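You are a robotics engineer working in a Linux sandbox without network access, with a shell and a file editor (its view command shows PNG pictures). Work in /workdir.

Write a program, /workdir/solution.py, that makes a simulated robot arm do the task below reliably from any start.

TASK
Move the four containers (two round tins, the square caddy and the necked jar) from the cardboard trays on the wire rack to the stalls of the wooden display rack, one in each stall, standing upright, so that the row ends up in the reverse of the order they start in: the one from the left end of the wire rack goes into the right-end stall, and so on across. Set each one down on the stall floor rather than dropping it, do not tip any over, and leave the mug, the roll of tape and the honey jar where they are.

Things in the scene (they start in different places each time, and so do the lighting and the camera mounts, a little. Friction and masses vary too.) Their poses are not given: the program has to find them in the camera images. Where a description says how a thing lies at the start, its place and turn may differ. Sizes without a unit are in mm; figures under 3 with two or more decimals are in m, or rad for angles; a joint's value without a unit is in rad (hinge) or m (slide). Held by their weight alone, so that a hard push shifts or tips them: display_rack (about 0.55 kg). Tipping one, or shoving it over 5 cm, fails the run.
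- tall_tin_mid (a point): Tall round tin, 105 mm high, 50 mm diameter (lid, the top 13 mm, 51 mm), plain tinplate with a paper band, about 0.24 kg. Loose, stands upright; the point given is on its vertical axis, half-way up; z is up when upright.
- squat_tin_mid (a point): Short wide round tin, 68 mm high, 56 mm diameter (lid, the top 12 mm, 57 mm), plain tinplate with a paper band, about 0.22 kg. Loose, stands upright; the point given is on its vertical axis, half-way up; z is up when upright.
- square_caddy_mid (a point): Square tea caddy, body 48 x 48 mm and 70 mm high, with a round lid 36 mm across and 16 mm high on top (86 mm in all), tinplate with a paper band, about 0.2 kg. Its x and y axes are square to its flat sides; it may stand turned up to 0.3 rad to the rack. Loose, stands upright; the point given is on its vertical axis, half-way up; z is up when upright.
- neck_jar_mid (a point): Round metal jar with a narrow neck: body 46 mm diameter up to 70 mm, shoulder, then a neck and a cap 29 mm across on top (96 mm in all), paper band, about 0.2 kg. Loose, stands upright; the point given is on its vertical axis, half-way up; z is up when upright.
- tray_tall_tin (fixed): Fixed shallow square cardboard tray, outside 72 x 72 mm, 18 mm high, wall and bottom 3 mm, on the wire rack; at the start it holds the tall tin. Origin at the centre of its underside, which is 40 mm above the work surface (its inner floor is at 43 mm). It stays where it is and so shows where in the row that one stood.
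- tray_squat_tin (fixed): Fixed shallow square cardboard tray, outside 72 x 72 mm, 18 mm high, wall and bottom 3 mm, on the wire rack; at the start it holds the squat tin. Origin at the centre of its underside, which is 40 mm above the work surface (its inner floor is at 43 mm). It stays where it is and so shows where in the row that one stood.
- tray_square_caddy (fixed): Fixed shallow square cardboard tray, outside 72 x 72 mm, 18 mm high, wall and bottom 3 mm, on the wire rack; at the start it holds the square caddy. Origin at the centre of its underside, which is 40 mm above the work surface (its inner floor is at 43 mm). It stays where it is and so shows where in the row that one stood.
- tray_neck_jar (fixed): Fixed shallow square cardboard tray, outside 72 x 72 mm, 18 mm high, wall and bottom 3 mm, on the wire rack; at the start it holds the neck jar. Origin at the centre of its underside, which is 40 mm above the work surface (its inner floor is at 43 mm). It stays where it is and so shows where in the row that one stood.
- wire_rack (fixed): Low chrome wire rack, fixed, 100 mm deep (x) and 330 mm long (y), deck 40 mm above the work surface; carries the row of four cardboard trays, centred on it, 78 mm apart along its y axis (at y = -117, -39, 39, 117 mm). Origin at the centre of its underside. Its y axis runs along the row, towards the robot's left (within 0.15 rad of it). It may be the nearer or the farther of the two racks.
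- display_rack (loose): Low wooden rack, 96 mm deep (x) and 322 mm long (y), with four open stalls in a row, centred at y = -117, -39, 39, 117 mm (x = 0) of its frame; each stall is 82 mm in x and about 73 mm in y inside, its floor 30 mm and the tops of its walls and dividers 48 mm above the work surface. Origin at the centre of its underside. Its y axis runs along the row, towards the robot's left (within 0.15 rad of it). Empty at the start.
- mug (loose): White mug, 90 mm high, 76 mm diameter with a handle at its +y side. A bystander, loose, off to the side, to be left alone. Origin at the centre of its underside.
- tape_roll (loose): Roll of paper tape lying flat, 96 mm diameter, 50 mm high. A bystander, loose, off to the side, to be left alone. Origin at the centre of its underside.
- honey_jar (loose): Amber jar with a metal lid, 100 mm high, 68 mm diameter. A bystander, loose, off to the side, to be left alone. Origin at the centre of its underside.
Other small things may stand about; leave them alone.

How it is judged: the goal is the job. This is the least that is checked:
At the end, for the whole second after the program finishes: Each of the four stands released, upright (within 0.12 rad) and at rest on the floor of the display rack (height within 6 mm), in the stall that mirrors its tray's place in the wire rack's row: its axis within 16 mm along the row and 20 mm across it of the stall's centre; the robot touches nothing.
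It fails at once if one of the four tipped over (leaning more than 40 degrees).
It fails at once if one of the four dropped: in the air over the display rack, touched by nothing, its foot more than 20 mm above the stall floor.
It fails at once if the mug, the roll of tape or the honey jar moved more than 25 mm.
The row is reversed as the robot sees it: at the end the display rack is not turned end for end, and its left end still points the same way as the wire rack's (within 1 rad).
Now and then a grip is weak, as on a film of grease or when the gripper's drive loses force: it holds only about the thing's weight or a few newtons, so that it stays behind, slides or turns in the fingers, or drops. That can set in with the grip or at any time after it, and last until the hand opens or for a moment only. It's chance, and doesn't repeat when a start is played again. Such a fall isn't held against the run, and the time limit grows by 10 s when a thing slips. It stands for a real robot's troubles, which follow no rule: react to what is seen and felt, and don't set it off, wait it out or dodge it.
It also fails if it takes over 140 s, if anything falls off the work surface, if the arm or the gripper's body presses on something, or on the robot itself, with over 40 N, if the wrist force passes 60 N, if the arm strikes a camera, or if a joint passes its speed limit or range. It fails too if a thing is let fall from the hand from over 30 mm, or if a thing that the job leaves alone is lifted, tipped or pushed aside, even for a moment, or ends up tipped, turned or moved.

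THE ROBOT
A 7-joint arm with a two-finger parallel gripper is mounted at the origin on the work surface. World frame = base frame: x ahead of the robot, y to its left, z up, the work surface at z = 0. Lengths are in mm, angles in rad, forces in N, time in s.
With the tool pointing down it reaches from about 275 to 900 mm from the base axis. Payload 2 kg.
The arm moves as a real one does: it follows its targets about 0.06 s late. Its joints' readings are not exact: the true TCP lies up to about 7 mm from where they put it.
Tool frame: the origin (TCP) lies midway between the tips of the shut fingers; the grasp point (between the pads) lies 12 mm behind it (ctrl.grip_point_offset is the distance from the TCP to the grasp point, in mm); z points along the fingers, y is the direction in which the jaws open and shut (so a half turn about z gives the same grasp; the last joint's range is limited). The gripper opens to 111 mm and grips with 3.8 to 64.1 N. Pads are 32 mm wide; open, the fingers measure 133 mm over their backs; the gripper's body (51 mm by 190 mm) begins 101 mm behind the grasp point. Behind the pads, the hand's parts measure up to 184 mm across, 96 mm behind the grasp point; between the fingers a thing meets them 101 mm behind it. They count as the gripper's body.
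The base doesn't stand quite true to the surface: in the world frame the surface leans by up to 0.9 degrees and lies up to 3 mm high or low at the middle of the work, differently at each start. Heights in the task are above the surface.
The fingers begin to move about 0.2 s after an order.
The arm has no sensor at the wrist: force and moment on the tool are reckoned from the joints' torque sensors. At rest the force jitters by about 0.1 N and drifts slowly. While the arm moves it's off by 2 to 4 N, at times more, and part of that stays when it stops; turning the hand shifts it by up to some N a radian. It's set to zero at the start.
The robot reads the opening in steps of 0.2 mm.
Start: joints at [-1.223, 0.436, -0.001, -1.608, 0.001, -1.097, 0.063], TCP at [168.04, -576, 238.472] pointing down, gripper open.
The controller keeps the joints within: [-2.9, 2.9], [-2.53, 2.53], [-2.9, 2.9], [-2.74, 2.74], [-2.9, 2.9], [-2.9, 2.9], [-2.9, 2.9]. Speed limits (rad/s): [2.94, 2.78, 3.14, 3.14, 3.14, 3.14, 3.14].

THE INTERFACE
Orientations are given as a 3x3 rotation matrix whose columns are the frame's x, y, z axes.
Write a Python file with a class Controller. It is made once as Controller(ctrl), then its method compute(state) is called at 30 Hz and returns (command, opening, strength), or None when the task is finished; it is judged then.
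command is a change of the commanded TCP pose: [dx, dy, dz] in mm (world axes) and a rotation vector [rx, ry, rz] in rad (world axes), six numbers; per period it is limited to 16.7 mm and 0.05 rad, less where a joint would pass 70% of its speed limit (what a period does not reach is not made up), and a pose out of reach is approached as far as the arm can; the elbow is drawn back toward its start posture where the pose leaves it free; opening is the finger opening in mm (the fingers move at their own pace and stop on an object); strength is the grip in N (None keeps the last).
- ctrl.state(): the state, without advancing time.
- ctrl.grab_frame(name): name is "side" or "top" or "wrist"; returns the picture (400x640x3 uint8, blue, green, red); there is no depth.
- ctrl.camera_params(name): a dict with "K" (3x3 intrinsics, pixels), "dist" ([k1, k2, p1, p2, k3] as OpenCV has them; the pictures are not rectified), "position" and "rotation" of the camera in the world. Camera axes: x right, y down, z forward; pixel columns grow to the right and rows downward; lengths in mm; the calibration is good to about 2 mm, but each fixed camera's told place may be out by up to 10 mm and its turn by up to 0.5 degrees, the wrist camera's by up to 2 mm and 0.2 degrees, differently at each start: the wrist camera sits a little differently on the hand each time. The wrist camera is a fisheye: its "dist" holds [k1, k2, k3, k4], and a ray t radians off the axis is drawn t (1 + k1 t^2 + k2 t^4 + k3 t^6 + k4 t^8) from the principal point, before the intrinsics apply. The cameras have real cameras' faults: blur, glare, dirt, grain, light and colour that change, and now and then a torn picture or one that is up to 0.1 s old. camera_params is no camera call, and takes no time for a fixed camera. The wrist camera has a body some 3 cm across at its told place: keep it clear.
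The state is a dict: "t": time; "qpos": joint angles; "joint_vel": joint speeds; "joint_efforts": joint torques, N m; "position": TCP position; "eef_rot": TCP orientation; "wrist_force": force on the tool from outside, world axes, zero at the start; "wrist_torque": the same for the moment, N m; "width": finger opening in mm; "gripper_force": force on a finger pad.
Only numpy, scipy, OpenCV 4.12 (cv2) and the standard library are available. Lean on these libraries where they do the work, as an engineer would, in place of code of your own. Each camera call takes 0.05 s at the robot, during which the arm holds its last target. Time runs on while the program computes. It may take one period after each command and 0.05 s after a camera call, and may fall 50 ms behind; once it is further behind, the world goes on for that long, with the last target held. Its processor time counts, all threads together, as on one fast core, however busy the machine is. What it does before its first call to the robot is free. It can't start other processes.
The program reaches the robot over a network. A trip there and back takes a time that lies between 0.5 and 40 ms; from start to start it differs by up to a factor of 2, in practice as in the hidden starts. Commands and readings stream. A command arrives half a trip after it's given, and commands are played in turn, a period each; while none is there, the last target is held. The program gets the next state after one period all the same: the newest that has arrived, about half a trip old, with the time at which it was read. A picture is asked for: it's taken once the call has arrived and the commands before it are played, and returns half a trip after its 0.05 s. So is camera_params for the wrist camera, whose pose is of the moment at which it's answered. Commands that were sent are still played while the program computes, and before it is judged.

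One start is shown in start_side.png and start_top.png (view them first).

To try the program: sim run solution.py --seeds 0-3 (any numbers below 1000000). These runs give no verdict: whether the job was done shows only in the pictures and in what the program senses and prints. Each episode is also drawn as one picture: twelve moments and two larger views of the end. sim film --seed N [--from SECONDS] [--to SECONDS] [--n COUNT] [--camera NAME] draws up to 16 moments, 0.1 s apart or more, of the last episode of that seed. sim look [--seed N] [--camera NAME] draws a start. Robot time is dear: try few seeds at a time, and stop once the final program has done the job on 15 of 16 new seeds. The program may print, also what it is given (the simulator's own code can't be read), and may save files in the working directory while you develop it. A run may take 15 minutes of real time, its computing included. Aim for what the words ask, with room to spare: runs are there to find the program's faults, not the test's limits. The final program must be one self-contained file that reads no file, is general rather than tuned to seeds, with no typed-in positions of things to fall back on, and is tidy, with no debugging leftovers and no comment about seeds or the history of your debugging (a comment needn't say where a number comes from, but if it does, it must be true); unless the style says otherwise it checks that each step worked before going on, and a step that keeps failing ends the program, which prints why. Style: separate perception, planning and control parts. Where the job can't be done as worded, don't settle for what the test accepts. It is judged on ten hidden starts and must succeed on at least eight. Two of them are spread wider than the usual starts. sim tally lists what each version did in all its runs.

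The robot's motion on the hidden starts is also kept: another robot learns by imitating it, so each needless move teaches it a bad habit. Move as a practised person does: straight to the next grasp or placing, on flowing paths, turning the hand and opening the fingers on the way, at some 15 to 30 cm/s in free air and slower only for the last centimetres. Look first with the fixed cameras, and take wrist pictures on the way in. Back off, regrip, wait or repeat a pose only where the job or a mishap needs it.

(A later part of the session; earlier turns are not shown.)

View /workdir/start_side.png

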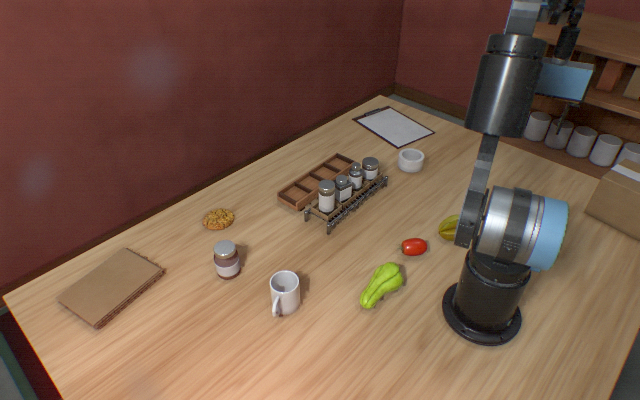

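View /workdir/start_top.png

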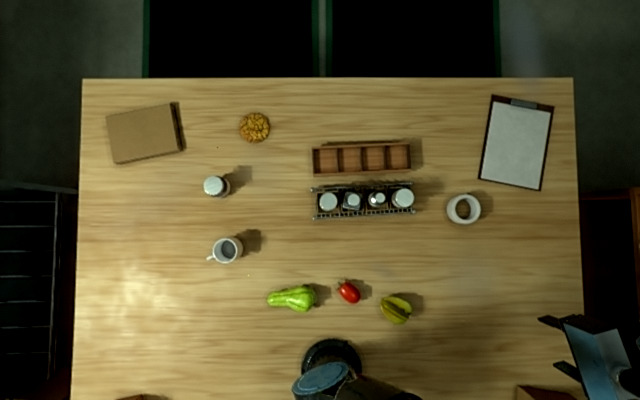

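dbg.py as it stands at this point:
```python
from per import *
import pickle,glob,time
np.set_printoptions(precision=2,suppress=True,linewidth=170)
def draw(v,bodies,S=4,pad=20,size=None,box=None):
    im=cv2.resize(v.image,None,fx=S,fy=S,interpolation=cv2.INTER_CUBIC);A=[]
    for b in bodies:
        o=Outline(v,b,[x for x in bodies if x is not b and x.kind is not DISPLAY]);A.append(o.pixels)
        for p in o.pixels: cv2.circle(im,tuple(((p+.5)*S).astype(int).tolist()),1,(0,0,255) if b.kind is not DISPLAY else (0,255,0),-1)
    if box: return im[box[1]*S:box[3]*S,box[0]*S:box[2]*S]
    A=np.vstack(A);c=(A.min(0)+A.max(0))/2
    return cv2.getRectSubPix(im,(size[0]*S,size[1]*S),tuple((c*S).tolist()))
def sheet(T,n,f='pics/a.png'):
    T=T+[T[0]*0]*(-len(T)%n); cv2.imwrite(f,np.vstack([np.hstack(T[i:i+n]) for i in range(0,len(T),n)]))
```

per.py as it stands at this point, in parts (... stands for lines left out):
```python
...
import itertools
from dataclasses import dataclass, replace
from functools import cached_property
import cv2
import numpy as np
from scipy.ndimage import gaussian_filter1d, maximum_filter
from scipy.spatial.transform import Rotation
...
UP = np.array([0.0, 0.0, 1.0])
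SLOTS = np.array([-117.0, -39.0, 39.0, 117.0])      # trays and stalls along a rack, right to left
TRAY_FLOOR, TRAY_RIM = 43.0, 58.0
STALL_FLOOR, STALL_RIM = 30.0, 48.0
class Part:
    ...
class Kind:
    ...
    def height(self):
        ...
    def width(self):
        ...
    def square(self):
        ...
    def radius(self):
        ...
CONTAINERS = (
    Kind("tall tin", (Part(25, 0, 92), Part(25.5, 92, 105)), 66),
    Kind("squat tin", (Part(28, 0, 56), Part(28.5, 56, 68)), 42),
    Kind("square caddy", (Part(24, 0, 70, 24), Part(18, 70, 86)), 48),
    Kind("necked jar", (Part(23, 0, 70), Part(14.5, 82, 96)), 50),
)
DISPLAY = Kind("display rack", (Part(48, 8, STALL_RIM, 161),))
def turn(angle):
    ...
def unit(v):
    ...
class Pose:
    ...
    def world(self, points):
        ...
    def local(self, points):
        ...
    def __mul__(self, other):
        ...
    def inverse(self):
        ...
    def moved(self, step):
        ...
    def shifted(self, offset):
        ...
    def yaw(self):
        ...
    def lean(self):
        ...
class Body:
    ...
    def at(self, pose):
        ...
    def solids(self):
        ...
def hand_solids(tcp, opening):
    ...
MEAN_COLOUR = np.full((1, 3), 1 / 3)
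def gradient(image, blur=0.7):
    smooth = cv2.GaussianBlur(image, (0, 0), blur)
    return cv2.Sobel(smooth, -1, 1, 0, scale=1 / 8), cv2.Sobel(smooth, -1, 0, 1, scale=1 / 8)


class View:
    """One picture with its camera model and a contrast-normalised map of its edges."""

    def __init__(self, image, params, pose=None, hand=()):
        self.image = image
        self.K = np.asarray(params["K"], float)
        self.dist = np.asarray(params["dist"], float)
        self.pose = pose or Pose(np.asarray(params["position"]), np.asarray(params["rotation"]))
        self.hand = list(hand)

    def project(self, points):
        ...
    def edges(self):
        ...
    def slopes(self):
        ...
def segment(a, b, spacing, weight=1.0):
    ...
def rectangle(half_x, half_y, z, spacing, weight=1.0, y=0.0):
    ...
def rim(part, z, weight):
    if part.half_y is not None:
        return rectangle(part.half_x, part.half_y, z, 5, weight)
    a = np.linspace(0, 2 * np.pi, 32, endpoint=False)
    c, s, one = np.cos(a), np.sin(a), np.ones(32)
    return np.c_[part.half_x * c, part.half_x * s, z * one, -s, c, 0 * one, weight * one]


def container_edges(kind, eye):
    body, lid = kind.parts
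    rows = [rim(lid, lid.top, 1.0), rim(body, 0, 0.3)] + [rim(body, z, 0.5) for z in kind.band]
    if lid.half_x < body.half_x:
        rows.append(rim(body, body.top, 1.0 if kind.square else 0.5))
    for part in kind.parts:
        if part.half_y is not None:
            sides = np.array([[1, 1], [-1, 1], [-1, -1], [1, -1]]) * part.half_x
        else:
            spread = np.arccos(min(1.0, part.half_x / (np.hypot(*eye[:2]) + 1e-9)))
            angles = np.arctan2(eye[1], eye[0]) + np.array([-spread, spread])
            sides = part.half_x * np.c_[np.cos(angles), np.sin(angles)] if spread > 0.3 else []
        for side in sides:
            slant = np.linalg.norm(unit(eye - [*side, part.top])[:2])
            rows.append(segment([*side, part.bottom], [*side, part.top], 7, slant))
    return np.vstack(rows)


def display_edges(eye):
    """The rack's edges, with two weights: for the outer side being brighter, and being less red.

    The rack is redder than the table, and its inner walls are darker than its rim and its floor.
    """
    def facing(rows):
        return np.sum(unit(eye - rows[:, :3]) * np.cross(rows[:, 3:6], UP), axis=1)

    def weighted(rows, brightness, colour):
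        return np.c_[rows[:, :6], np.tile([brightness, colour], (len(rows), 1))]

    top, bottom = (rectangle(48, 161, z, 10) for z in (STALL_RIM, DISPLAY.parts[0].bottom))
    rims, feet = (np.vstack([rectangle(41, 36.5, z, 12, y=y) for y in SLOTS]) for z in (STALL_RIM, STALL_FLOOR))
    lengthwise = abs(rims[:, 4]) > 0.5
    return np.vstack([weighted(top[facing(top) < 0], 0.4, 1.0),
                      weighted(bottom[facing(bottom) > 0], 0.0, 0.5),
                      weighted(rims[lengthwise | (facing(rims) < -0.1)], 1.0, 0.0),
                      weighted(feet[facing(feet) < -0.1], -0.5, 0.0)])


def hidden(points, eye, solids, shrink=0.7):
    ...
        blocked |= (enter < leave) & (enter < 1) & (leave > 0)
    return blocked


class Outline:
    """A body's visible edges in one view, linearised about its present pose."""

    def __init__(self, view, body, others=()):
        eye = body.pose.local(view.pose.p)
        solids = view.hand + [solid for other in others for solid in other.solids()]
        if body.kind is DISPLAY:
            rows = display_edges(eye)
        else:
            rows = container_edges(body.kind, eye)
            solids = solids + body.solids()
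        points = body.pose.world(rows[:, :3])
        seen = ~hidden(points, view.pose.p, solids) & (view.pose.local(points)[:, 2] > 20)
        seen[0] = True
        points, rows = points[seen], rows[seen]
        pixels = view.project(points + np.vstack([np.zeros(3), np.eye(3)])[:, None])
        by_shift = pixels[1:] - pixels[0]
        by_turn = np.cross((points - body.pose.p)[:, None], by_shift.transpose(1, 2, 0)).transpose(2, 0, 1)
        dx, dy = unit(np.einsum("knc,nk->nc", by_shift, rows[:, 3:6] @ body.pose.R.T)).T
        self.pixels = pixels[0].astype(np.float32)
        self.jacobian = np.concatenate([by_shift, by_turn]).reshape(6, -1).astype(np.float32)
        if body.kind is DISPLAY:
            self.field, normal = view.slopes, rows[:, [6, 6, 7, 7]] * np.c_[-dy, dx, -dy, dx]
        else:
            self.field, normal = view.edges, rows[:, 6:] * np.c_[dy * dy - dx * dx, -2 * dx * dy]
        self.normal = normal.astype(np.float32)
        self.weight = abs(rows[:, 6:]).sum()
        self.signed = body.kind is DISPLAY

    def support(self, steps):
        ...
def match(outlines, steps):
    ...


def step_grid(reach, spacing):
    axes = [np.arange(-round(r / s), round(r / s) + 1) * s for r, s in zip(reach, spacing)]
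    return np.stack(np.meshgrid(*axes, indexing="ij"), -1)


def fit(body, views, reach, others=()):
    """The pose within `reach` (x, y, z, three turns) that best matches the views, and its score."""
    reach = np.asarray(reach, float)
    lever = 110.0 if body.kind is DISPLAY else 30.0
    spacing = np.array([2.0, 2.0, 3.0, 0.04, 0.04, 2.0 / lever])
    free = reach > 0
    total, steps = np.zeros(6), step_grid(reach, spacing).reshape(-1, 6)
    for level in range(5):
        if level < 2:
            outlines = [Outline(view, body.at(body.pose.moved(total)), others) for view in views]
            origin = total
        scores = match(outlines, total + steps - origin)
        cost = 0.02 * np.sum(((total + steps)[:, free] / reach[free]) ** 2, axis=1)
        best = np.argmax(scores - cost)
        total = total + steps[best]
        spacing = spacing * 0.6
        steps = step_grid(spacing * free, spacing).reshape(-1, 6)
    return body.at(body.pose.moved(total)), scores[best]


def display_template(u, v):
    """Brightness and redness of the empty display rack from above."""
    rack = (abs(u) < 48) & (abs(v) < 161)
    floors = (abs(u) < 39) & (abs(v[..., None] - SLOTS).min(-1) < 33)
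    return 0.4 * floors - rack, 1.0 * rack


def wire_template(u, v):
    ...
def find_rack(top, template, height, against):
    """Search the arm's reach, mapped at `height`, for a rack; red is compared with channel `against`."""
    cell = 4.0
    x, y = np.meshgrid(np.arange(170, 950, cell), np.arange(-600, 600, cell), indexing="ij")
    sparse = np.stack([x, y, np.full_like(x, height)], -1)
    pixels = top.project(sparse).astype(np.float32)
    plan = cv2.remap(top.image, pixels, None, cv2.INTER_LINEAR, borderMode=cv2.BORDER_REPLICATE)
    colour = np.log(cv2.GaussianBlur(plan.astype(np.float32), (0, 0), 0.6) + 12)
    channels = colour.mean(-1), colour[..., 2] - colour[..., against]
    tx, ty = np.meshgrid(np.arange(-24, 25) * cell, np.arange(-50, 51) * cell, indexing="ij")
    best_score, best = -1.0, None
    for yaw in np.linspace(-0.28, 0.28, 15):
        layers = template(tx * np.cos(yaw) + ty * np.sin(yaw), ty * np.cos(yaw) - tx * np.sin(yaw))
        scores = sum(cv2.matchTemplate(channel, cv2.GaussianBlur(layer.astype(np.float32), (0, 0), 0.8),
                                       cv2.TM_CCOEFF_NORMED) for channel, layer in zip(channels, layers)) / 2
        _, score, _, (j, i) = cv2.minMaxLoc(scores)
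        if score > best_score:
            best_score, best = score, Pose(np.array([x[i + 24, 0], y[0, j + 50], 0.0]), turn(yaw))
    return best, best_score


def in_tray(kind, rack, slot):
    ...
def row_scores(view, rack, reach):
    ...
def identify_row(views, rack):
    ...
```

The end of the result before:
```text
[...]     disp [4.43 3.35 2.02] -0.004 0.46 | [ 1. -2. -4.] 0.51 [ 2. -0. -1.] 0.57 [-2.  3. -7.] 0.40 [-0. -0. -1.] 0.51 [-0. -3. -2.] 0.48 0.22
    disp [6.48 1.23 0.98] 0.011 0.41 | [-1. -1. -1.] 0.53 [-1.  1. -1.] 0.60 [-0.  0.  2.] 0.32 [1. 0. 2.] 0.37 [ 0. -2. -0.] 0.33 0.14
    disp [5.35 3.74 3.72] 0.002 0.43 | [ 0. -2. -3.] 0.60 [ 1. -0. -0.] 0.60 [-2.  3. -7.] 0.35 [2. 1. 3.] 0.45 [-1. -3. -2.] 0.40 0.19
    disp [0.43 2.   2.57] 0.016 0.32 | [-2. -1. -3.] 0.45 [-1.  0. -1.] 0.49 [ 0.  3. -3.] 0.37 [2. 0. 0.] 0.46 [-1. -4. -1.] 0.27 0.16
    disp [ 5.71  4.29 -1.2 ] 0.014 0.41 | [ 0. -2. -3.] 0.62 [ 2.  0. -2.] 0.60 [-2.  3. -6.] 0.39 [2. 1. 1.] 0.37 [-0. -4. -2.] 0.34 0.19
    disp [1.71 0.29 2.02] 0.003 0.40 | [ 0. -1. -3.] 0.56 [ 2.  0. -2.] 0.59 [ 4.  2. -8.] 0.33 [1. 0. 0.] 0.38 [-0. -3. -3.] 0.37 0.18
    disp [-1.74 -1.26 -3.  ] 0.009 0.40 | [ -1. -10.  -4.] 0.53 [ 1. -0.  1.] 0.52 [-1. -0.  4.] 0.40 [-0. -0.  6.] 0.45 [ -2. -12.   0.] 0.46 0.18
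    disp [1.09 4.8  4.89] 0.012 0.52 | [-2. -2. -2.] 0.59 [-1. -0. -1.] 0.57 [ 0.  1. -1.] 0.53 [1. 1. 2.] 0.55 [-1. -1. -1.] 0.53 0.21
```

```bash
cd /workdir; cat > v4.py <<'E'
from dbg import *
T=[]
for f in sorted(glob.glob('f/p*.pkl')):
    d=pickle.load(open(f,'rb')); top=View(*d['top'])
    dp,s1=find_rack(top,display_template,45,1)
    V=[View(im,p,hand=hand_solids(Pose(st['position'],st['eef_rot']),st['width'])) for im,p,st in d['w']]
    ref,q=fit(Body(DISPLAY,dp),[V[i] for i in (0,1,4,5)],[20,20,9,0,0,.06])
    for i in (0,1,5):
      v=V[i]
      X,Y=np.meshgrid(np.arange(60,-60,-.75),np.arange(180,-180,-.6),indexing='ij')
      im=cv2.remap(v.image,v.project(ref.pose.world(np.dstack([X,Y,X*0+48]))).astype('f4'),None,cv2.INTER_CUBIC)
      im=cv2.normalize(im,None,0,255,cv2.NORM_MINMAX)
      for y in [161,-161]+[s+k for s in SLOTS for k in(-36.5,36.5)]: cv2.line(im,(int((180-y)/.6),70),(int((180-y)/.6),90),(0,255,0))
      for x in (48,41,-41,-48): cv2.line(im,(250,int((60-x)/.75)),(270,int((60-x)/.75)),(0,255,0))
      T.append(im)
    o=[Outline(V[i],ref) for i in (0,1,4,5)]
    print((match(o,step_grid([0,14,0,0,0,0],[2]*6).reshape(-1,6))*100).round())
sheet(T,3)
E
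python3 v4.py
```

View /workdir/pics/a.png

```text
[21. 22. 24. 27. 30. 34. 39. 42. 39. 31. 29. 28. 26. 24. 24.]
[24. 28. 31. 32. 31. 33. 40. 46. 43. 35. 30. 29. 29. 27. 25.]
[26. 30. 32. 32. 33. 36. 44. 48. 44. 37. 33. 33. 32. 30. 28.]
[22. 25. 26. 30. 37. 40. 42. 43. 41. 36. 33. 33. 31. 27. 24.]
[31. 31. 33. 35. 37. 41. 45. 48. 45. 38. 35. 36. 36. 35. 32.]
[21. 23. 24. 26. 28. 32. 38. 43. 39. 31. 29. 30. 29. 27. 25.]
[26. 25. 26. 30. 34. 38. 42. 46. 43. 35. 34. 35. 34. 31. 29.]
[16. 17. 18. 19. 21. 24. 29. 31. 29. 26. 23. 20. 19. 18. 17.]
[25. 27. 29. 31. 36. 39. 42. 44. 41. 34. 31. 29. 28. 27. 26.]
[26. 26. 27. 31. 34. 36. 40. 43. 39. 34. 35. 33. 29. 26. 23.]
[27. 28. 29. 30. 32. 35. 39. 43. 41. 37. 33. 33. 35. 35. 32.]
[23. 28. 33. 35. 38. 42. 48. 52. 47. 39. 36. 33. 31. 29. 26.]
```

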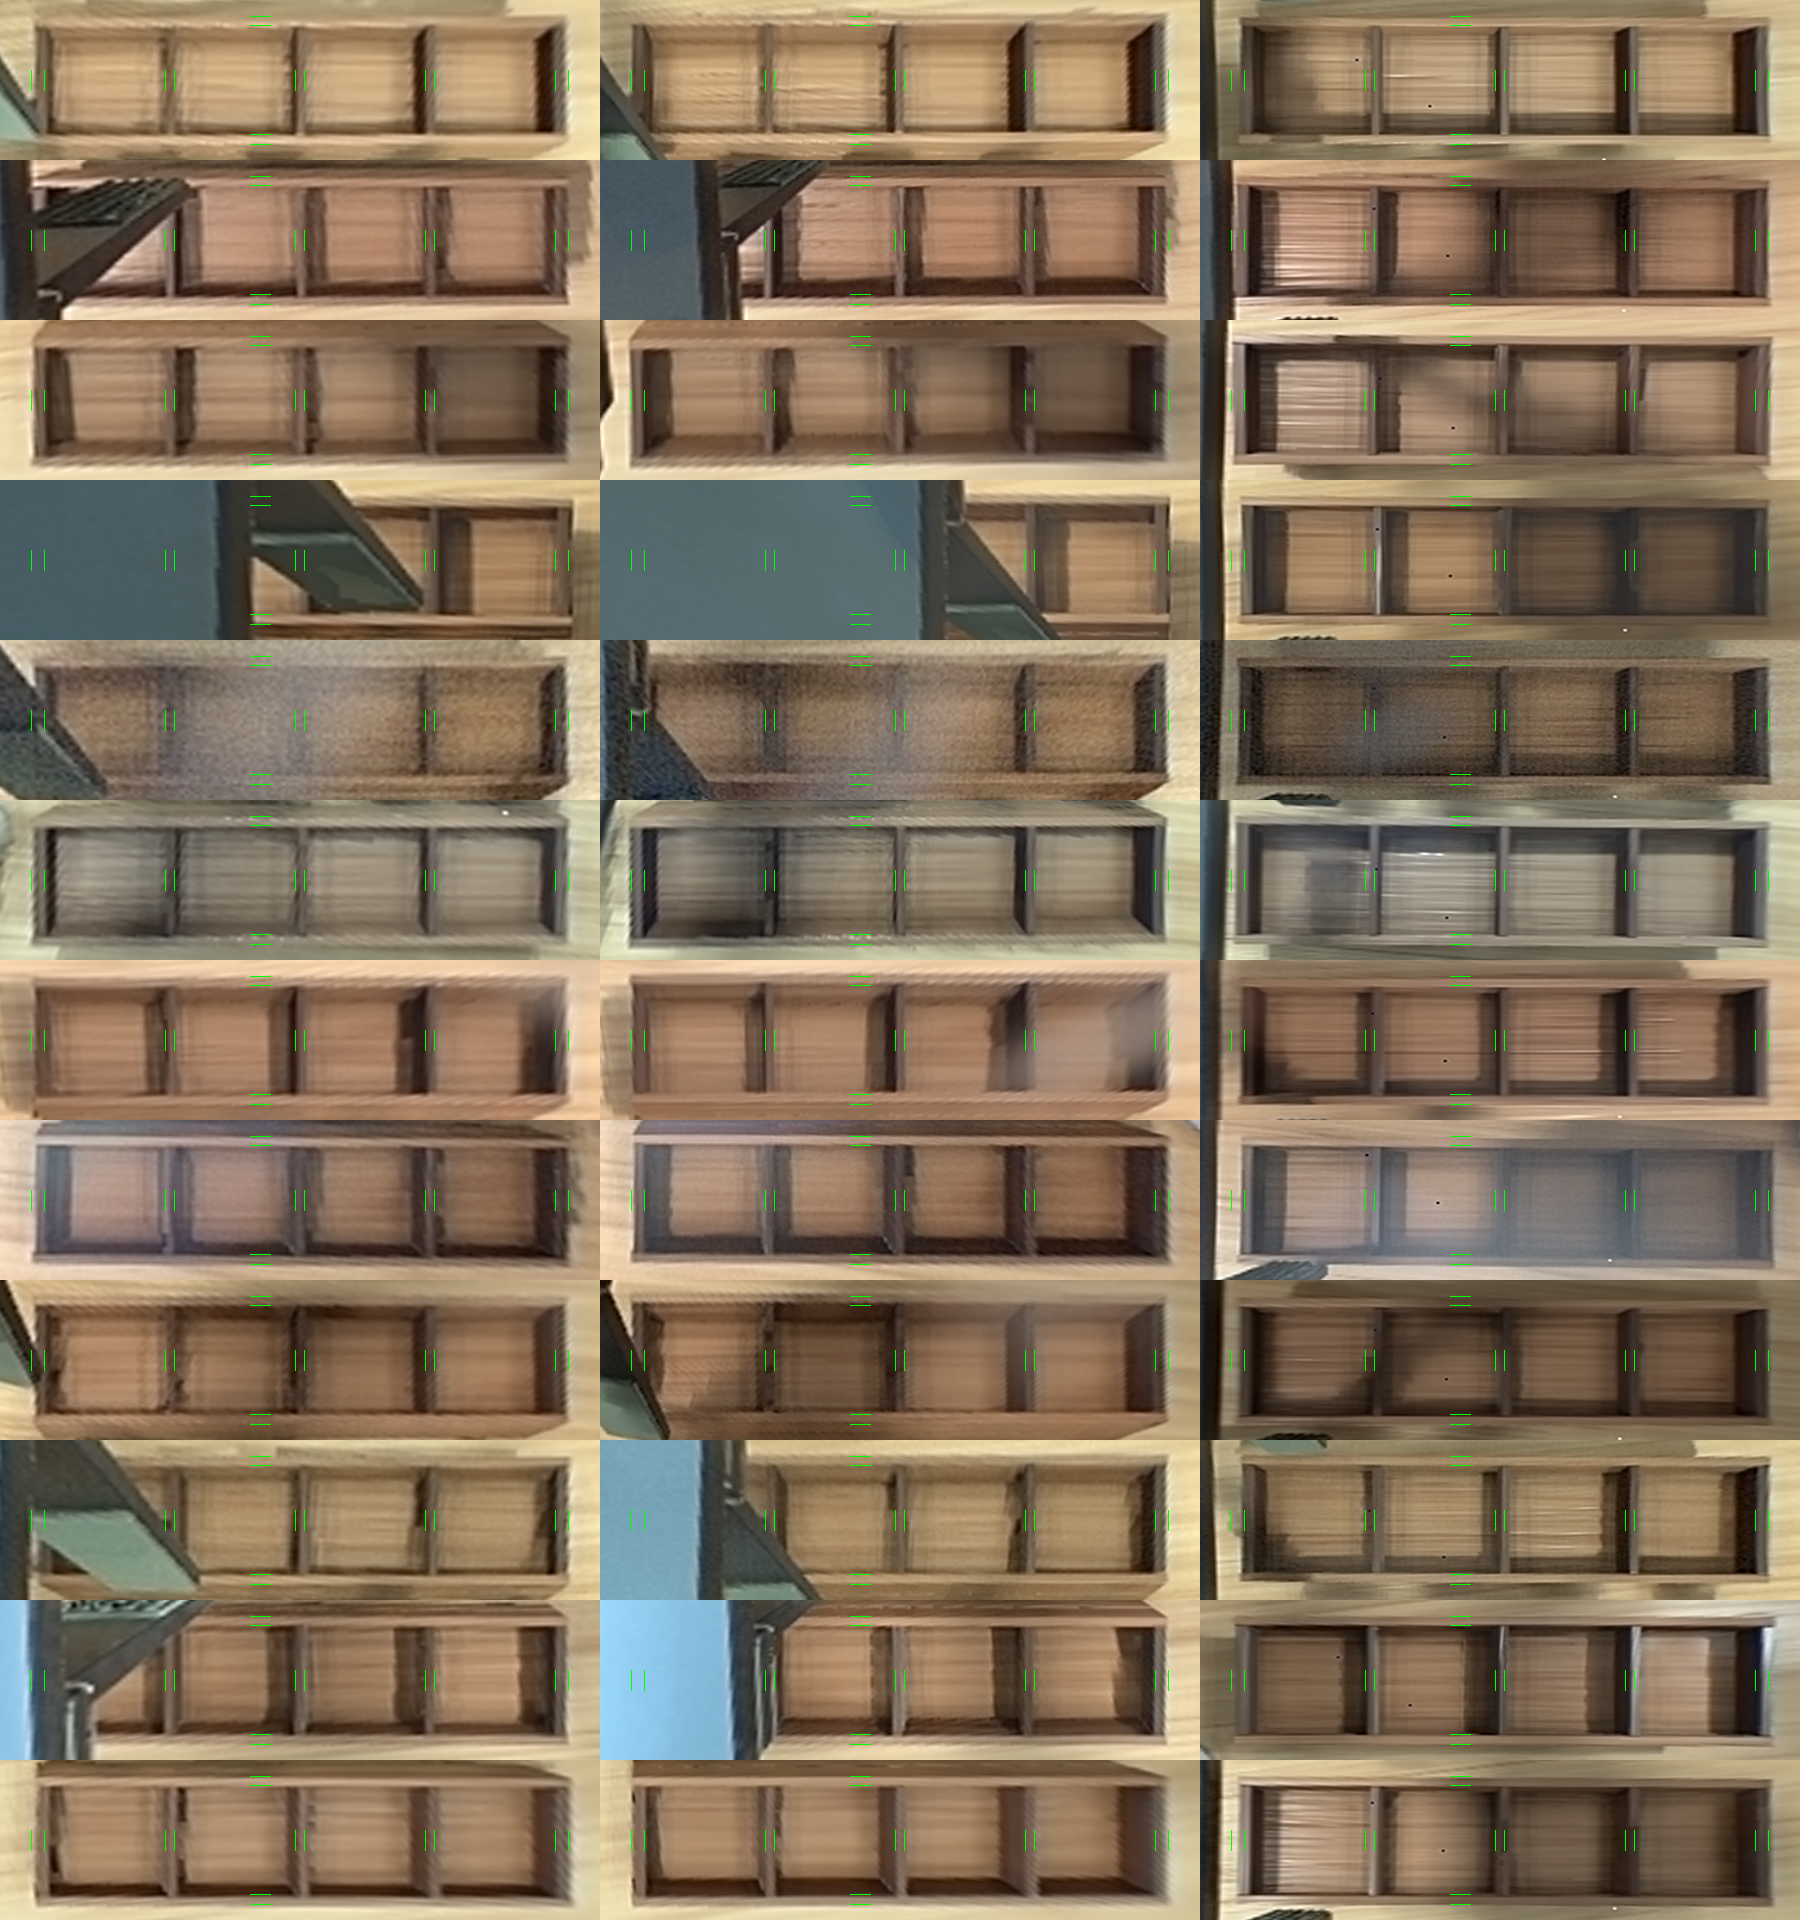

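```bash
cd /workdir; python3 - <<'E'
s=open('per.py').read()
s=s.replace('''    def __init__(self, image, params, pose=None, hand=()):''','''    def __init__(self, image, params, pose=None, hand=(), things=()):''')
s=s.replace("        self.hand = list(hand)\n","        self.hand, self.things = list(hand), list(things)\n")
s=s.replace('''    def __init__(self, view, body, others=()):
''','''    def __init__(self, view, body, others=None):
        if others is None:
            others = [thing for thing in view.things if thing.kind is not body.kind]
''')
s=s.replace("def fit(body, views, reach, others=()):","def fit(body, views, reach):").replace("moved(total)), others) for","moved(total))) for")
s=s.replace('''    rims, feet = (np.vstack([rectangle(41, 36.5, z, 12, y=y) for y in SLOTS]) for z in (STALL_RIM, STALL_FLOOR))
''','''    stalls = list(itertools.pairwise([-158, -78, 0, 78, 158]))      # between the middles of the cross walls
    rims, feet = (np.vstack([rectangle(41, (b - a) / 2 - 3, z, 12, y=(a + b) / 2) for a, b in stalls])
                  for z in (STALL_RIM, STALL_FLOOR))
''')
s=s.replace('''    return np.vstack([weighted(top[facing(top) < 0], 0.4, 1.0),
''','''    ends = abs(top[:, 3]) > 0.5
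    return np.vstack([weighted(top[(facing(top) < 0) & ends], 1.0, 1.0),
                      weighted(top[(facing(top) < 0) & ~ends], 0.2, 1.0),
''')
s=s.replace('''    if part.half_y is not None:
        return rectangle(part.half_x, part.half_y, z, 5, weight)''','''    if part.half_y is not None:
        return rectangle(part.half_x, part.half_y, z, 5, weight)''')
s=s.replace('''    sparse = np.stack([x, y, np.full_like(x, height)], -1)
    pixels = top.project(sparse).astype(np.float32)
    plan = cv2.remap(top.image, pixels, None, cv2.INTER_LINEAR, borderMode=cv2.BORDER_REPLICATE)
    colour = np.log(cv2.GaussianBlur(plan.astype(np.float32), (0, 0), 0.6) + 12)
''','''    colour = plan_view(top, height)
''').replace('''    cell = 4.0
    x, y = np.meshgrid(np.arange(170, 950, cell), np.arange(-600, 600, cell), indexing="ij")
''','').replace("* cell","* CELL").replace("x[i + 24, 0], y[0, j + 50], 0.0]","*PLAN[i + 24, j + 50], 0.0]")
s=s.replace("def display_template",'''CELL = 4.0
PLAN = np.stack(np.meshgrid(np.arange(170, 954, CELL), np.arange(-600, 600, CELL), indexing="ij"), -1)


def plan_view(top, height):
    """Log colours of the arm's reach at the points of PLAN, for things at `height`."""
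    sparse = PLAN.reshape(len(PLAN) // 2, 2, -1, 2, 2).mean((1, 3))
    pixels = top.project(np.insert(sparse, 2, height, axis=-1)).astype(np.float32)
    pixels = cv2.resize(pixels, None, fx=2, fy=2)
    plan = cv2.remap(top.image, pixels, None, cv2.INTER_LINEAR, borderMode=cv2.BORDER_REPLICATE)
    return np.log(cv2.GaussianBlur(plan.astype(np.float32), (0, 0), 0.6) + 12)


def display_template''')
s+='''

def find_bystanders(top, racks):
    """Points on the work surface, beside the racks, where something does not have the wood's colour."""
    colour = plan_view(top, 80.0)
    warmth = colour[..., 2] - colour[..., 0]
    points = np.insert(PLAN, 2, 0.0, axis=-1)
    spread = np.array([np.max(abs(rack.local(points))[..., :2] - [50, 165], axis=-1) for rack in racks]).min(0)
    beside = (spread > 14) & (spread < 150)
    wood = np.median(warmth[beside])
    odd = cv2.morphologyEx(np.uint8(beside & (warmth < wood - 0.25)), cv2.MORPH_OPEN, np.ones((2, 2)))
    return points[::2, ::2][odd[::2, ::2] > 0]


def row_shift(view, bodies, reach, depth):
    """The common shift that lays the bodies on a view, and its score."""
    outlines = [Outline(view, body, [other for other in bodies if other is not body]) for body in bodies]
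    best = np.zeros(6)
    for span, spacing in (([reach, reach, depth], [3, 3, 6]), ([2, 2, min(depth, 4)], [1, 1, 2])):
        steps = best + step_grid([*span, 0, 0, 0], [*spacing, 1, 1, 1]).reshape(-1, 6)
        scores = match(outlines, steps)
        best = steps[np.argmax(scores)]
    return best[:3], scores.max()
'''
open('per.py','w').write(s)
E
cat > rest.py <<'E'


class Failure(Exception):
    """A step that cannot be done; the program ends with this message."""


class Scene:
    """What is believed about the things, in the frame that the arm's own readings span."""

    def __init__(self, top, side):
        wire, wire_score = find_rack(top, wire_template, 115.0, 0)
        display, display_score = find_rack(top, display_template, 45.0, 1)
        if min(wire_score, display_score) < 0.35 or np.linalg.norm(wire.p - display.p) < 90:
            raise Failure("the racks were not found in the overhead picture")
        kinds, lead = identify_row([(top, 10), (side, 27)], wire)
        if lead < 0.08:
            raise Failure("the containers could not be told apart")
        self.items = [fit(in_tray(kind, wire, slot), [top], [14, 14, 0, 0, 0, 0.35 * kind.square])[0]
                      for slot, kind in enumerate(kinds)]
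        offset = np.mean([item.pose.p for item in self.items], axis=0) - wire.p
        self.wire = wire.shifted(offset * [1, 1, 0])
        self.display = fit(Body(DISPLAY, display), [top], [12, 12, 0, 0, 0, 0.05])[0]
        self.bystanders = find_bystanders(top, [self.wire, self.display.pose])
        self.rack_views = []

    def register(self, view):
        """Remove the overhead camera's error with the first wrist picture of the row."""
        shift, score = row_shift(view, self.items, 30, 12)
        if score < 0.3:
            return False
        self.items = [item.at(item.pose.shifted(shift)) for item in self.items]
        self.display = self.display.at(self.display.pose.shifted(shift))
        self.wire = self.wire.shifted(shift)
        self.bystanders = self.bystanders + shift
        view.things = list(self.items)
        return True

    def refine_item(self, index, view, reach=6):
        item = self.items[index]
        found, score = fit(item, [view], [reach, reach, 3, 0, 0, 0.2 * item.kind.square])
        print("   item", item.kind.name, (found.pose.p - item.pose.p).round(1), round(found.pose.yaw - item.pose.yaw, 2), round(score, 2))
        if score > 0.25:
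            self.items[index] = found
        return score > 0.25

    def refine_display(self, view, reach):
        self.rack_views = self.rack_views[-3:] + [view]
        found, score = fit(self.display, self.rack_views, reach)
        print("   rack", (found.pose.p - self.display.pose.p).round(1), round(found.pose.yaw - self.display.pose.yaw, 3), round(score, 2))
        if score > 0.2:
            self.display = found

    def stall(self, index):
        """Where the container from tray `index` belongs."""
        return self.display.pose * Pose(np.array([0, -SLOTS[index], STALL_FLOOR]), np.eye(3))

    def others(self, index):
        return self.items[:index] + self.items[index + 1:]


def fit_in_hand(item, view, tcp):
    """Pose of a held container, which may have slid down and swung about the line between the pads."""
    pivot = tcp.world([0, 0, -12])
    best = None
    for swing in np.arange(-2, 3) * 0.15:
        R = Rotation.from_rotvec(swing * tcp.R[:, 1]).as_matrix()
        pose = Pose(pivot + R @ (item.pose.p - pivot), R @ item.pose.R)
        slides = np.arange(-4, 46, 1.5)
        steps = np.c_[-slides[:, None] * pose.R[:, 2], np.zeros((len(slides), 3))]
        scores = match([Outline(view, item.at(pose))], steps) - 0.1 * abs(swing)
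        if best is None or scores.max() > best[0]:
            best = scores.max(), item.at(pose.moved(steps[scores.argmax()])), slides[scores.argmax()], swing
    return best


# ======================================================================================
# Planning
# ======================================================================================

PERIOD = 1 / 30
CRUISE, ACCELERATION, TURN_RATE = 280.0, 700.0, 1.1
BYSTANDER_HEIGHT = 100.0
HAND_DOWN = np.array([[0.0, -1.0, 0.0], [-1.0, 0.0, 0.0], [0.0, 0.0, -1.0]])    # jaws across a row, camera to its right


def grasp_pose(item, yaw, grip_offset):
    """TCP pose for gripping a standing container's body from above."""
    if item.kind.square:
        yaw += (item.pose.yaw - yaw + np.pi / 4) % (np.pi / 2) - np.pi / 4
    return Pose(item.pose.p + (item.kind.grasp_height - grip_offset) * UP, turn(yaw) @ HAND_DOWN)


def route(start, goal, yaw, reach, obstacles, floor):
    """A short, low way over the obstacles, as points in plan and the height it has to clear.

    `reach` is how far the moving thing extends across and along the row; obstacles are rows of
    x, y, radius and height.  The candidates are a straight line and S-bends that leave and enter
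    the rows sideways.
    """
    axes = turn(yaw)[:2, :2]
    across = axes[:, 0] * np.sign((goal - start)[:2] @ axes[:, 0])
    u = np.linspace(0, 1, 30)[:, None]
    best = None
    for leave, enter in itertools.product((0, 40, 80, 130, 190), repeat=2):
        a, d = start[:2], goal[:2]
        b, c = a + leave * across, d - enter * across
        curve = (1 - u) ** 3 * a + 3 * u * (1 - u) ** 2 * b + 3 * u * u * (1 - u) * c + u ** 3 * d
        offsets = abs((obstacles[:, None, :2] - curve) @ axes)
        gaps = np.linalg.norm(np.maximum(offsets - [reach[0] - reach[1], 0], 0), axis=-1).min(1)
        height = obstacles[gaps < reach[1] + obstacles[:, 2] + 12, 3].max(initial=floor)
        cost = np.linalg.norm(np.diff(curve, axis=0), axis=1).sum() + 2 * height
        if best is None or cost < best[0]:
            best = cost, curve, height
    return best[1:]


def obstacles_in(scene, items):
    rows = [[*item.pose.p[:2], item.kind.radius, item.pose.p[2] + item.kind.height] for item in items]
    rows += [[x, y, 10.0, z + BYSTANDER_HEIGHT] for x, y, z in scene.bystanders]
    return np.reshape(rows, (-1, 4))


def trajectory(start, via, goal, start_speed, end_speed, rounding=16.0, turning=(0.0, 1.0)):
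    """One pose per period along a polyline with rounded corners; the hand turns during `turning`."""
    points = np.vstack([start.p, *via, goal.p])
    marks = np.r_[0, np.cumsum(np.linalg.norm(np.diff(points, axis=0), axis=1))]
    along = np.linspace(0, marks[-1], max(4, round(marks[-1])))
    line = np.column_stack([np.interp(along, marks, axis) for axis in points.T])
    pad = round(4 * rounding) + 1
    line = gaussian_filter1d(np.pad(line, ((pad, pad), (0, 0)), "reflect", reflect_type="odd"), rounding, axis=0)
    line = line[pad:-pad]
    chords = np.diff(line, axis=0)
    lengths = np.linalg.norm(chords, axis=1) + 1e-6
    s = np.r_[0, np.cumsum(lengths)]
    curvature = np.pad(np.linalg.norm(np.diff(unit(chords), axis=0), axis=1) / lengths[1:], 1)

    rotation = Rotation.from_matrix(goal.R @ start.R.T).as_rotvec()
    phase = np.clip((s / s[-1] - turning[0]) / (turning[1] - turning[0]), 0, 1)
    share = phase * phase * (3 - 2 * phase)
    turn_per_mm = np.linalg.norm(rotation) * np.gradient(share, s)

    squared = np.minimum(CRUISE, TURN_RATE / (abs(turn_per_mm) + 1e-9)) ** 2
    squared = np.minimum(squared, 1.3 * ACCELERATION / (curvature + 1e-9))
    squared[0], squared[-1] = start_speed ** 2, end_speed ** 2
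    gain = 2 * ACCELERATION * s
    squared = np.minimum(np.minimum.accumulate(squared - gain) + gain,
                         np.minimum.accumulate((squared + gain)[::-1])[::-1] - gain)
    speed = np.sqrt(np.maximum(squared, 1e-6))
    times = np.r_[0, np.cumsum(2 * lengths / (speed[1:] + speed[:-1]))]
    ticks = np.linspace(0, times[-1], int(np.ceil(times[-1] / PERIOD)) + 1)[1:]
    positions = np.column_stack([np.interp(ticks, times, axis) for axis in line.T])
    turns = Rotation.from_rotvec(np.interp(ticks, times, share)[:, None] * rotation).as_matrix()
    return [Pose(p, R @ start.R) for p, R in zip(positions, turns)]


# ======================================================================================
# Control
# ======================================================================================

GRIP_FORCE = 40.0
PASSING_SPEED = 70.0        # while a wrist picture is taken
LANDING_SPEED = 25.0


class Arm:
    """Motion, fingers and wrist camera.  Methods that take time yield one command per period."""

    def __init__(self, ctrl):
        self.ctrl = ctrl
        self.state = ctrl.state()
        self.target = self.tcp
        self.speed = 0.0
        self.opening = self.state["width"]
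        self.lens = ctrl.camera_params("wrist")
        self.mount = self.tcp.inverse() * Pose(np.asarray(self.lens["position"]), np.asarray(self.lens["rotation"]))

    @property
    def tcp(self):
        return Pose(np.asarray(self.state["position"]), np.asarray(self.state["eef_rot"]))

    def command(self, pose):
        step = np.r_[pose.p - self.target.p, Rotation.from_matrix(pose.R @ self.target.R.T).as_rotvec()]
        self.target, self.speed = pose, np.linalg.norm(step[:3]) / PERIOD
        return step, self.opening, GRIP_FORCE

    def wait(self, seconds, until=lambda: False):
        for _ in range(round(seconds / PERIOD)):
            if until():
                return
            yield self.command(self.target)

    def move(self, goal, via=(), end_speed=0.0, stop=lambda: False, **shape):
        """Returns False if `stop` ended the move early."""
        for pose in trajectory(self.target, via, goal, self.speed, end_speed, **shape):
            if stop():
                return False
            yield self.command(pose)
        self.speed = end_speed
        return True

    def picture(self, things):
        """A wrist picture, with the hand's pose interpolated to the moment it was taken."""
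        before, earlier = self.tcp, self.state["t"]
        image = self.ctrl.grab_frame("wrist")
        self.state = self.ctrl.state()
        share = np.clip(1 - 0.05 / max(self.state["t"] - earlier, 0.05), 0, 1)
        tcp = Pose(before.p + share * (self.tcp.p - before.p), self.tcp.R)
        self.pictured = tcp
        return View(image[:256], self.lens, tcp * self.mount, hand_solids(tcp, self.state["width"]), things)


class Controller:
    def __init__(self, ctrl):
        self.ctrl = ctrl
        self.arm = Arm(ctrl)
        self.scene = None
        self.steps = self.job()

    def compute(self, state):
        self.arm.state = state
        try:
            return next(self.steps, None)
        except Failure as failure:
            print(f"Stopped: {failure}.")
            return None

    def job(self):
        arm = self.arm
        self.scene = scene = Scene(*(View(self.ctrl.grab_frame(n), self.ctrl.camera_params(n)) for n in ("top", "side")))
        print([i.kind.name for i in scene.items], len(scene.bystanders))
        grasp = grasp_pose(scene.items[3], scene.wire.yaw, self.ctrl.grip_point_offset)
        hover = Pose(np.r_[grasp.p[:2], 180], grasp.R)
        arm.opening = 90
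        yield from arm.move(hover, [hover.p + 25 * UP + 40 * unit(arm.target.p - hover.p)], rounding=30)
        yield from arm.wait(0.07)
        view = arm.picture(scene.items)
        print("register", scene.register(view), scene.wire.p.round(1))
        scene.refine_item(3, view)
        scene.rack_views.append(view)
        for index in (3, 2, 1, 0):
            item = scene.items[index]
            kind = item.kind
            print(kind.name, round(arm.state["t"], 2))
            grasp = grasp_pose(item, scene.wire.yaw, self.ctrl.grip_point_offset)
            arm.opening = kind.width + 32
            if index == 3:
                yield from arm.move(grasp, [np.r_[grasp.p[:2], 160]], turning=(0, 0.5))
            else:
                curve, height = route(arm.target.p, grasp.p, scene.wire.yaw, (55, 18), obstacles_in(scene, scene.items), 60)
                yield from arm.move(grasp, np.insert(curve, 2, height + 24, axis=1), rounding=20, turning=(0.25, 0.75))
            arm.opening = 0
            yield from arm.wait(0.1)
            view = arm.picture(scene.items)
            scene.refine_item(index, view)
            if index:
                scene.refine_item(index - 1, view)
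            scene.refine_display(view, [12, 12, 6, 0, 0, 0.04] if index == 3 else [4, 4, 3, 0, 0, 0.02])
            yield from arm.wait(1.0, lambda: arm.state["gripper_force"] > 0.7 * GRIP_FORCE)
            width = arm.state["width"]
            offset = arm.tcp.local(scene.items[index].pose.p)
            print("   grip", width, arm.state["gripper_force"], offset.round(1), arm.state["wrist_force"].round(1))
            held = Pose(offset * [1, 0, 1], arm.tcp.R.T @ scene.items[index].pose.R)
            lost = lambda: arm.state["width"] < width - 4
            yield from arm.move(arm.target.shifted(22 * UP), end_speed=PASSING_SPEED)
            view = arm.picture(scene.others(index))
            r = fit_in_hand(item.at(arm.pictured * held), view, arm.pictured)
            print("   lift check", np.round([r[0], *r[2:]], 2))
            goal = Pose(scene.stall(index).p, scene.display.pose.R @ HAND_DOWN)
            goal = goal.shifted(-goal.R @ held.p)
            above = goal.shifted(36 * UP)
            curve, height = route(arm.target.p, goal.p, scene.wire.yaw, (kind.width / 2 + 14, kind.radius), obstacles_in(scene, scene.others(index)), scene.wire.p[2] + TRAY_RIM)
            print("   carry", height)
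            ok = yield from arm.move(above, np.insert(curve, 2, height + 28 + held.p[2], axis=1), PASSING_SPEED, lost)
            if not ok:
                yield from arm.wait(1)
                arm.picture([])
                raise Failure("LOST")
            view = arm.picture(scene.others(index) + [item.at(arm.tcp * held)])
            r = fit_in_hand(item.at(arm.pictured * held), view, arm.pictured)
            print("   place check", np.round([r[0], *r[2:]], 2))
            scene.refine_display(view, [6, 6, 0, 0, 0, 0])
            goal = goal.shifted(scene.stall(index).p - goal.world(held.p))
            yield from arm.move(goal.shifted(7 * UP), [goal.p + 24 * UP], LANDING_SPEED, rounding=4)
            base = arm.state["wrist_force"][2]
            while arm.state["wrist_force"][2] < base + 4.5 and arm.target.p[2] > goal.p[2] - 10:
                yield arm.command(arm.target.shifted(-LANDING_SPEED * PERIOD * UP))
            print("   touch", (arm.tcp.p - goal.p).round(1), round(base, 1), arm.state["wrist_force"].round(1))
            scene.items[index] = item.at(arm.tcp * held)
            arm.opening = kind.width + 28
            yield arm.command(Pose(np.r_[arm.target.p[:2], arm.tcp.p[2]], arm.target.R))
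            yield from arm.wait(1.0, lambda: arm.state["width"] > width + 8)
            view = arm.picture(scene.items)
            scene.refine_item(index, view)
            print("   in stall", scene.stall(index).local(scene.items[index].pose.p).round(1))
        yield from arm.move(arm.target.shifted(110 * UP))
        yield from arm.wait(0.1)
        view = arm.picture(scene.items)
        for index in range(4):
            scene.refine_item(index, view)
            print("   in stall", scene.stall(index).local(scene.items[index].pose.p).round(1))
E
cat > rec.py <<'E'


import pickle as _pk, time as _tm
_Base = Controller
class _Spy:
    def __init__(s, c): s.c = c; s.grip_point_offset = c.grip_point_offset; s.frames = []
    def state(s): return s.c.state()
    def camera_params(s, n): return s.c.camera_params(n)
    def grab_frame(s, n):
        im = s.c.grab_frame(n); s.frames.append((n, im, s.c.state(), None if n == 'wrist' else s.c.camera_params(n))); return im
class Controller(_Base):
    def __init__(s, c):
        s.spy = _Spy(c); s.log = []; s.views = []
        super().__init__(s.spy)
        pic = s.arm.picture
        def spy(things):
            v = pic(things); s.views.append((len(s.spy.frames) - 1, s.arm.pictured.p, s.arm.pictured.R, [(CONTAINERS.index(b.kind), b.pose.p, b.pose.R) for b in s.scene.items], (s.scene.display.pose.p, s.scene.display.pose.R), s.scene.wire.p, s.scene.wire.R)); return v
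        s.arm.picture = spy
    def compute(s, st):
        try: r = super().compute(st)
        except Exception:
            import traceback; print(traceback.format_exc()); r = None
        s.log.append((st, s.arm.target.p, s.arm.opening))
        if r is None:
            f = 'r/%d.pkl' % (_tm.time_ns() // 1000000 % 10 ** 8); print('saved', f)
            _pk.dump(dict(frames=s.spy.frames, log=s.log, views=s.views, lens=s.arm.lens, mount=(s.arm.mount.p, s.arm.mount.R)), open(f, 'wb'))
        return r
E
mkdir -p r; cat per.py rest.py rec.py > dev.py; sim run dev.py --seeds 0-2
```

```text
seed 0: ran (26.63 s, 0.24 s of it while the program computed)
  peaks (forces smoothed over 0.04 s; joint_speed as a share of its limit): {'wrist_N': 24.72, 'joint_speed': 0.29}
  printed:
    ['tall tin', 'square caddy', 'squat tin', 'necked jar'] 151
    register True [517.2  62.7  -2. ]
       item necked jar [-0.3 -0.2 -0.4] 0.0 0.33
    necked jar 3.89
       item necked jar [-1.5 -0.5 -2.3] 0.0 0.34
       item squat tin [-1.7  1.1  1.2] 0.0 0.65
       rack [2.5 4.3 1.1] 0.009 0.57
       grip 45.36000000000001 40.00448689046607 [ 0.3  1.9 42.1] [ 2.2  0.1 -3.5]
       lift check [0.37 2.   0.  ]
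       carry 56.0
       place check [ 0.33 12.5   0.15]
       rack [-0.2  0.   0. ] 0.0 0.55
       touch [ 0.3 -0.6 -5.5] -2.6 [-1.4  2.1 18.3]
       item necked jar [0.3 4.7 0.8] 0.0 0.38
       in stall [ 0.9  4.  -4.7]
    squat tin 8.02
       item squat tin [0.4 0.9 0.6] 0.0 0.54
       item square caddy [-0.5  0.7  0.6] 0.04 0.55
       rack [-0.3  0.4  0.6] 0.0 0.55
       grip 55.650000000000006 39.99483659863472 [-1.9 -0.1 31. ] [ 1.5 -0.5 -1.2]
       lift check [ 0.54 -2.5   0.  ]
       carry 56.0
       place check [ 0.49 -1.    0.  ]
       rack [-0.9  1.   0. ] 0.0 0.49
       touch [ 0.8 -0.8 -0.2] -1.2 [-2.9  2.1 24.1]
       item squat tin [-0.2  0.   0.6] 0.0 0.55
       in stall [ 0.7 -0.9  0.4]
    square caddy 12.92
       item square caddy [ 0.2 -1.3 -1.7] 0.0 0.37
       item tall tin [ 0.7 -0.3  1.5] 0.0 0.57
       rack [-1.   0.2  1.8] 0.005 0.47
       grip 47.879999999999995 39.9767804145813 [ 0.7  0.1 39.5] [-0.6 -0.8 -2.2]
       lift check [0.36 0.5  0.  ]
       carry 56.0
       place check [0.43 0.5  0.  ]
       rack [-0.7  0.   0. ] 0.0 0.46
       touch [ 0.3 -0.7 -3.6] -2.2 [-5.4  1.6 14.9]
       item square caddy [ 0.4  0.5 -1.3] 0.02 0.41
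       in stall [ 0.8 -0.4 -5. ]
    tall tin 18.28
       item tall tin [0.3 1.1 1.4] 0.0 0.39
       rack [-0.2  0.3  0.6] -0.002 0.44
       grip 49.56 40.00297880731523 [-1.3  0.4 54.3] [ 0.2 -0.4  0.1]
       lift check [ 0.44 -1.    0.  ]
       carry 56.0
       place check [ 0.4 12.5  0. ]
       rack [-0.4  0.   0. ] 0.0 0.41
       touch [ 0.7 -0.4  0.8] -2.3 [-3.6  0.5 22.9]
       item tall tin [-0.7 -0.3 -0.7] 0.0 0.48
       in stall [ 0.  -0.7  0.1]
       item tall tin [ 0.5  0.  -0.4] 0.0 0.36
       in stall [ 0.6 -0.7 -0.3]
       item square caddy [0.3 1.3 0. ] -0.01 0.45
       in stall [ 1.6  0.7 -5.6]
       item squat tin [ 0.2 -1.7 -0.3] 0.0 0.57
       in stall [ 2.9 -3.2 -2.3]
       item necked jar [-0.8 -1.7  0. ] 0.0 0.34
       in stall [ 3.   0.3 -7.7]
    saved r/14677923.pkl
seed 1: ran (26.52 s, 0.35 s of it while the program computed)
  peaks (forces smoothed over 0.04 s; joint_speed as a share of its limit): {'wrist_N': 49.41, 'joint_speed': 0.24}
  printed:
    ['squat tin', 'tall tin', 'necked jar', 'square caddy'] 93
    register True [690.1  -1.4  -2. ]
       item square caddy [-0.3  0.3 -0. ] -0.02 0.46
    square caddy 4.07
       item square caddy [ 0.2 -2.5 -1.5] 0.04 0.42
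       item necked jar [ 1.  -1.7 -2.6] 0.0 0.52
       rack [ 4.   0.7 -0.4] -0.002 0.56
       grip 47.879999999999995 39.24055516719818 [ 2.6 -0.  38.3] [ 2.7 -0.2 -1.7]
       lift check [0.41 2.   0.  ]
       carry 56.0
       place check [0.39 2.   0.  ]
       rack [-0.3  0.   0. ] 0.0 0.55
       touch [0.9 0.  1.1] -1.9 [-4.9  5.2 44.4]
       item square caddy [ 0.7  0.  -0.4] -0.04 0.42
       in stall [1.7 0.1 0.7]
    necked jar 8.02
       item necked jar [ 0.3  2.3 -1.5] 0.0 0.35
       item tall tin [ 0.3 -0.7 -2.6] 0.0 0.67
       rack [0.  0.3 0. ] 0.0 0.54
       grip 45.150000000000006 39.950125962495804 [-2.6 -0.9 40.5] [-0.3 -0.4 -2.4]
       lift check [ 0.28 -4.   -0.15]
       carry 56.0
       place check [ 0.3  -4.   -0.15]
       rack [-0.3 -0.2  0. ] 0.0 0.5
       touch [ 0.6 -0.1 -1.5] -2.5 [-8.1  6.9 60.7]
       item necked jar [ 1.7 -3.6 -0.7] 0.0 0.41
       in stall [ 2.4 -3.6 -2.2]
    tall tin 13.03
       item tall tin [-0.3  0.5 -1.4] 0.0 0.38
       item squat tin [ 1.5 -1.2 -3.4] 0.0 0.72
       rack [0.2 0.  0. ] 0.0 0.45
       grip 49.77 40.27884227398317 [-0.2 -0.2 56.3] [-0.8 -0.9  1.4]
       lift check [0.28 8.   0.  ]
       carry 56.0
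       place check [ 0.29 20.    0.  ]
       rack [-0.3  0.3  0. ] 0.0 0.44
       touch [ 0.7 -0.4 -1. ] -1.3 [-0.3  1.8  6.8]
       item tall tin [1.7 1.1 0.4] 0.0 0.38
       in stall [ 2.5  0.8 -0.6]
    squat tin 18.24
       item squat tin [-0.4  1.3  0.7] 0.0 0.51
       rack [ 0.  -0.5  0. ] 0.002 0.43
       grip 55.650000000000006 39.95443359017372 [-0.9  0.6 30.4] [-0.4 -0.7  1.9]
       lift check [ 0.32 38.    0.15]
       carry 56.0
       place check [ 0.37  3.5  -0.15]
       rack [-0.3  0.   0. ] 0.0 0.43
       touch [0.8 0.1 0.1] -0.2 [-2.4  2.  23.9]
       item squat tin [ 2.3 -0.5 -0.4] 0.0 0.46
       in stall [ 3.1 -0.3 -0.3]
       item squat tin [-0.3  0.5 -0.7] 0.0 0.57
       in stall [ 2.8  0.2 -1. ]
       item tall tin [ 0.  -1.1  0. ] 0.0 0.73
       in stall [ 2.9  0.1 -0.6]
       item necked jar [ 0.9  0.  -1.2] 0.0 0.56
       in stall [ 3.6 -3.4 -3.3]
       item square caddy [ 0.5  1.1 -1.4] 0.02 0.53
       in stall [ 2.5  1.3 -0.7]
    saved r/14676643.pkl
seed 2: ran (27.45 s, 0.41 s of it while the program computed)
  peaks (forces smoothed over 0.04 s; joint_speed as a share of its limit): {'wrist_N': 30.04, 'joint_speed': 0.29}
  printed:
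    ['square caddy', 'tall tin', 'necked jar', 'squat tin'] 163
    register True [ 481.9 -120.1   -6. ]
       item squat tin [-0.3  1.6 -0.8] 0.0 0.68
    squat tin 3.37
       item squat tin [ 0.4  0.7 -0.3] 0.0 0.57
       item necked jar [ 0.  -1.3  0. ] 0.0 0.55
       rack [0.7 3.4 2. ] -0.002 0.58
       grip 55.650000000000006 40.0065940618515 [-1.2  0.1 32.4] [ 1.7  0.1 -1. ]
       lift check [ 0.58 -1.    0.  ]
       carry 52.0
       place check [0.54 0.5  0.  ]
       rack [0. 0. 0.] 0.0 0.51
       touch [ 0.3 -0.6 -3.6] -2.9 [-3.1  1.6 27.4]
       item squat tin [ 0.  -0.4  1. ] 0.0 0.64
       in stall [ 0.5 -1.1 -2.6]
    necked jar 7.29
       item necked jar [ 1.2  2.4 -0.6] 0.0 0.48
       item tall tin [1.5 0.7 0.7] 0.0 0.61
       rack [0.  0.  0.4] 0.0 0.51
       grip 45.36000000000001 40.00218093178148 [-3.3 -0.6 40.8] [-2.2 -2.4 -2.4]
       lift check [ 0.57 -1.    0.  ]
       carry 52.0
       place check [0.57 0.5  0.  ]
       rack [-1.5 -0.   0. ] 0.0 0.37
       touch [ 0.4 -0.5 -1.8] -1.6 [-1.9 -1.5 23.2]
       item necked jar [-0.4 -0.3 -0. ] 0.0 0.53
       in stall [ 0.1 -0.8 -1.9]
    tall tin 12.35
       item tall tin [ 0.   2.  -1.4] 0.0 0.46
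       item square caddy [ 2.  -1.5 -1.6] 0.08 0.53
       rack [-1.6 -0.4  1.2] 0.011 0.33
       grip 49.56 40.002189088845626 [-2.7  0.3 57.3] [-0.6 -0.8 -1.4]
       lift check [0.49 0.5  0.  ]
       carry 52.0
       place check [0.5 0.5 0. ]
       rack [0.  0.5 0. ] 0.0 0.4
       touch [ 0.5 -0.6 -1.8] -0.6 [-0.7 -1.   6.3]
       item tall tin [-1.3  0.2 -0.3] 0.0 0.55
       in stall [-0.7 -0.6 -2.1]
    square caddy 18.22
       item square caddy [ 0.   2.  -1.1] 0.08 0.43
       rack [0.2 0.  0. ] -0.002 0.39
       grip 48.300000000000004 39.587509632110596 [-2.5  0.  39.1] [-1.1 -0.1 -0.8]
       lift check [ 0.5 -1.   0. ]
       carry 52.0
       place check [ 0.39 -1.    0.  ]
       rack [0.  1.2 0. ] 0.0 0.43
       touch [ 0.4 -0.2 -1.6] -1.3 [-3.  -1.2 21.1]
       item square caddy [ 0.7  1.5 -2.6] -0.09 0.45
       in stall [ 1.   1.4 -4.3]
       item square caddy [-0.3 -2.  -1.1] 0.01 0.48
       in stall [ 1.  -0.6 -5.3]
       item tall tin [-0.7 -2.   0.4] 0.0 0.74
       in stall [-1.3 -3.9 -1.7]
       item necked jar [-1.3 -2.4  0. ] 0.0 0.46
       in stall [ 0.4 -4.5 -3. ]
       item squat tin [-2.  -3.5 -0.3] 0.0 0.53
       in stall [ 1.  -5.7 -4.4]
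    saved r/14682063.pkl
seed 0 drawn, picture: /workdir/pics/film_41_0.png
seed 1 drawn, picture: /workdir/pics/film_41_1.png
seed 2 drawn, picture: /workdir/pics/film_41_2.png
3 run
```

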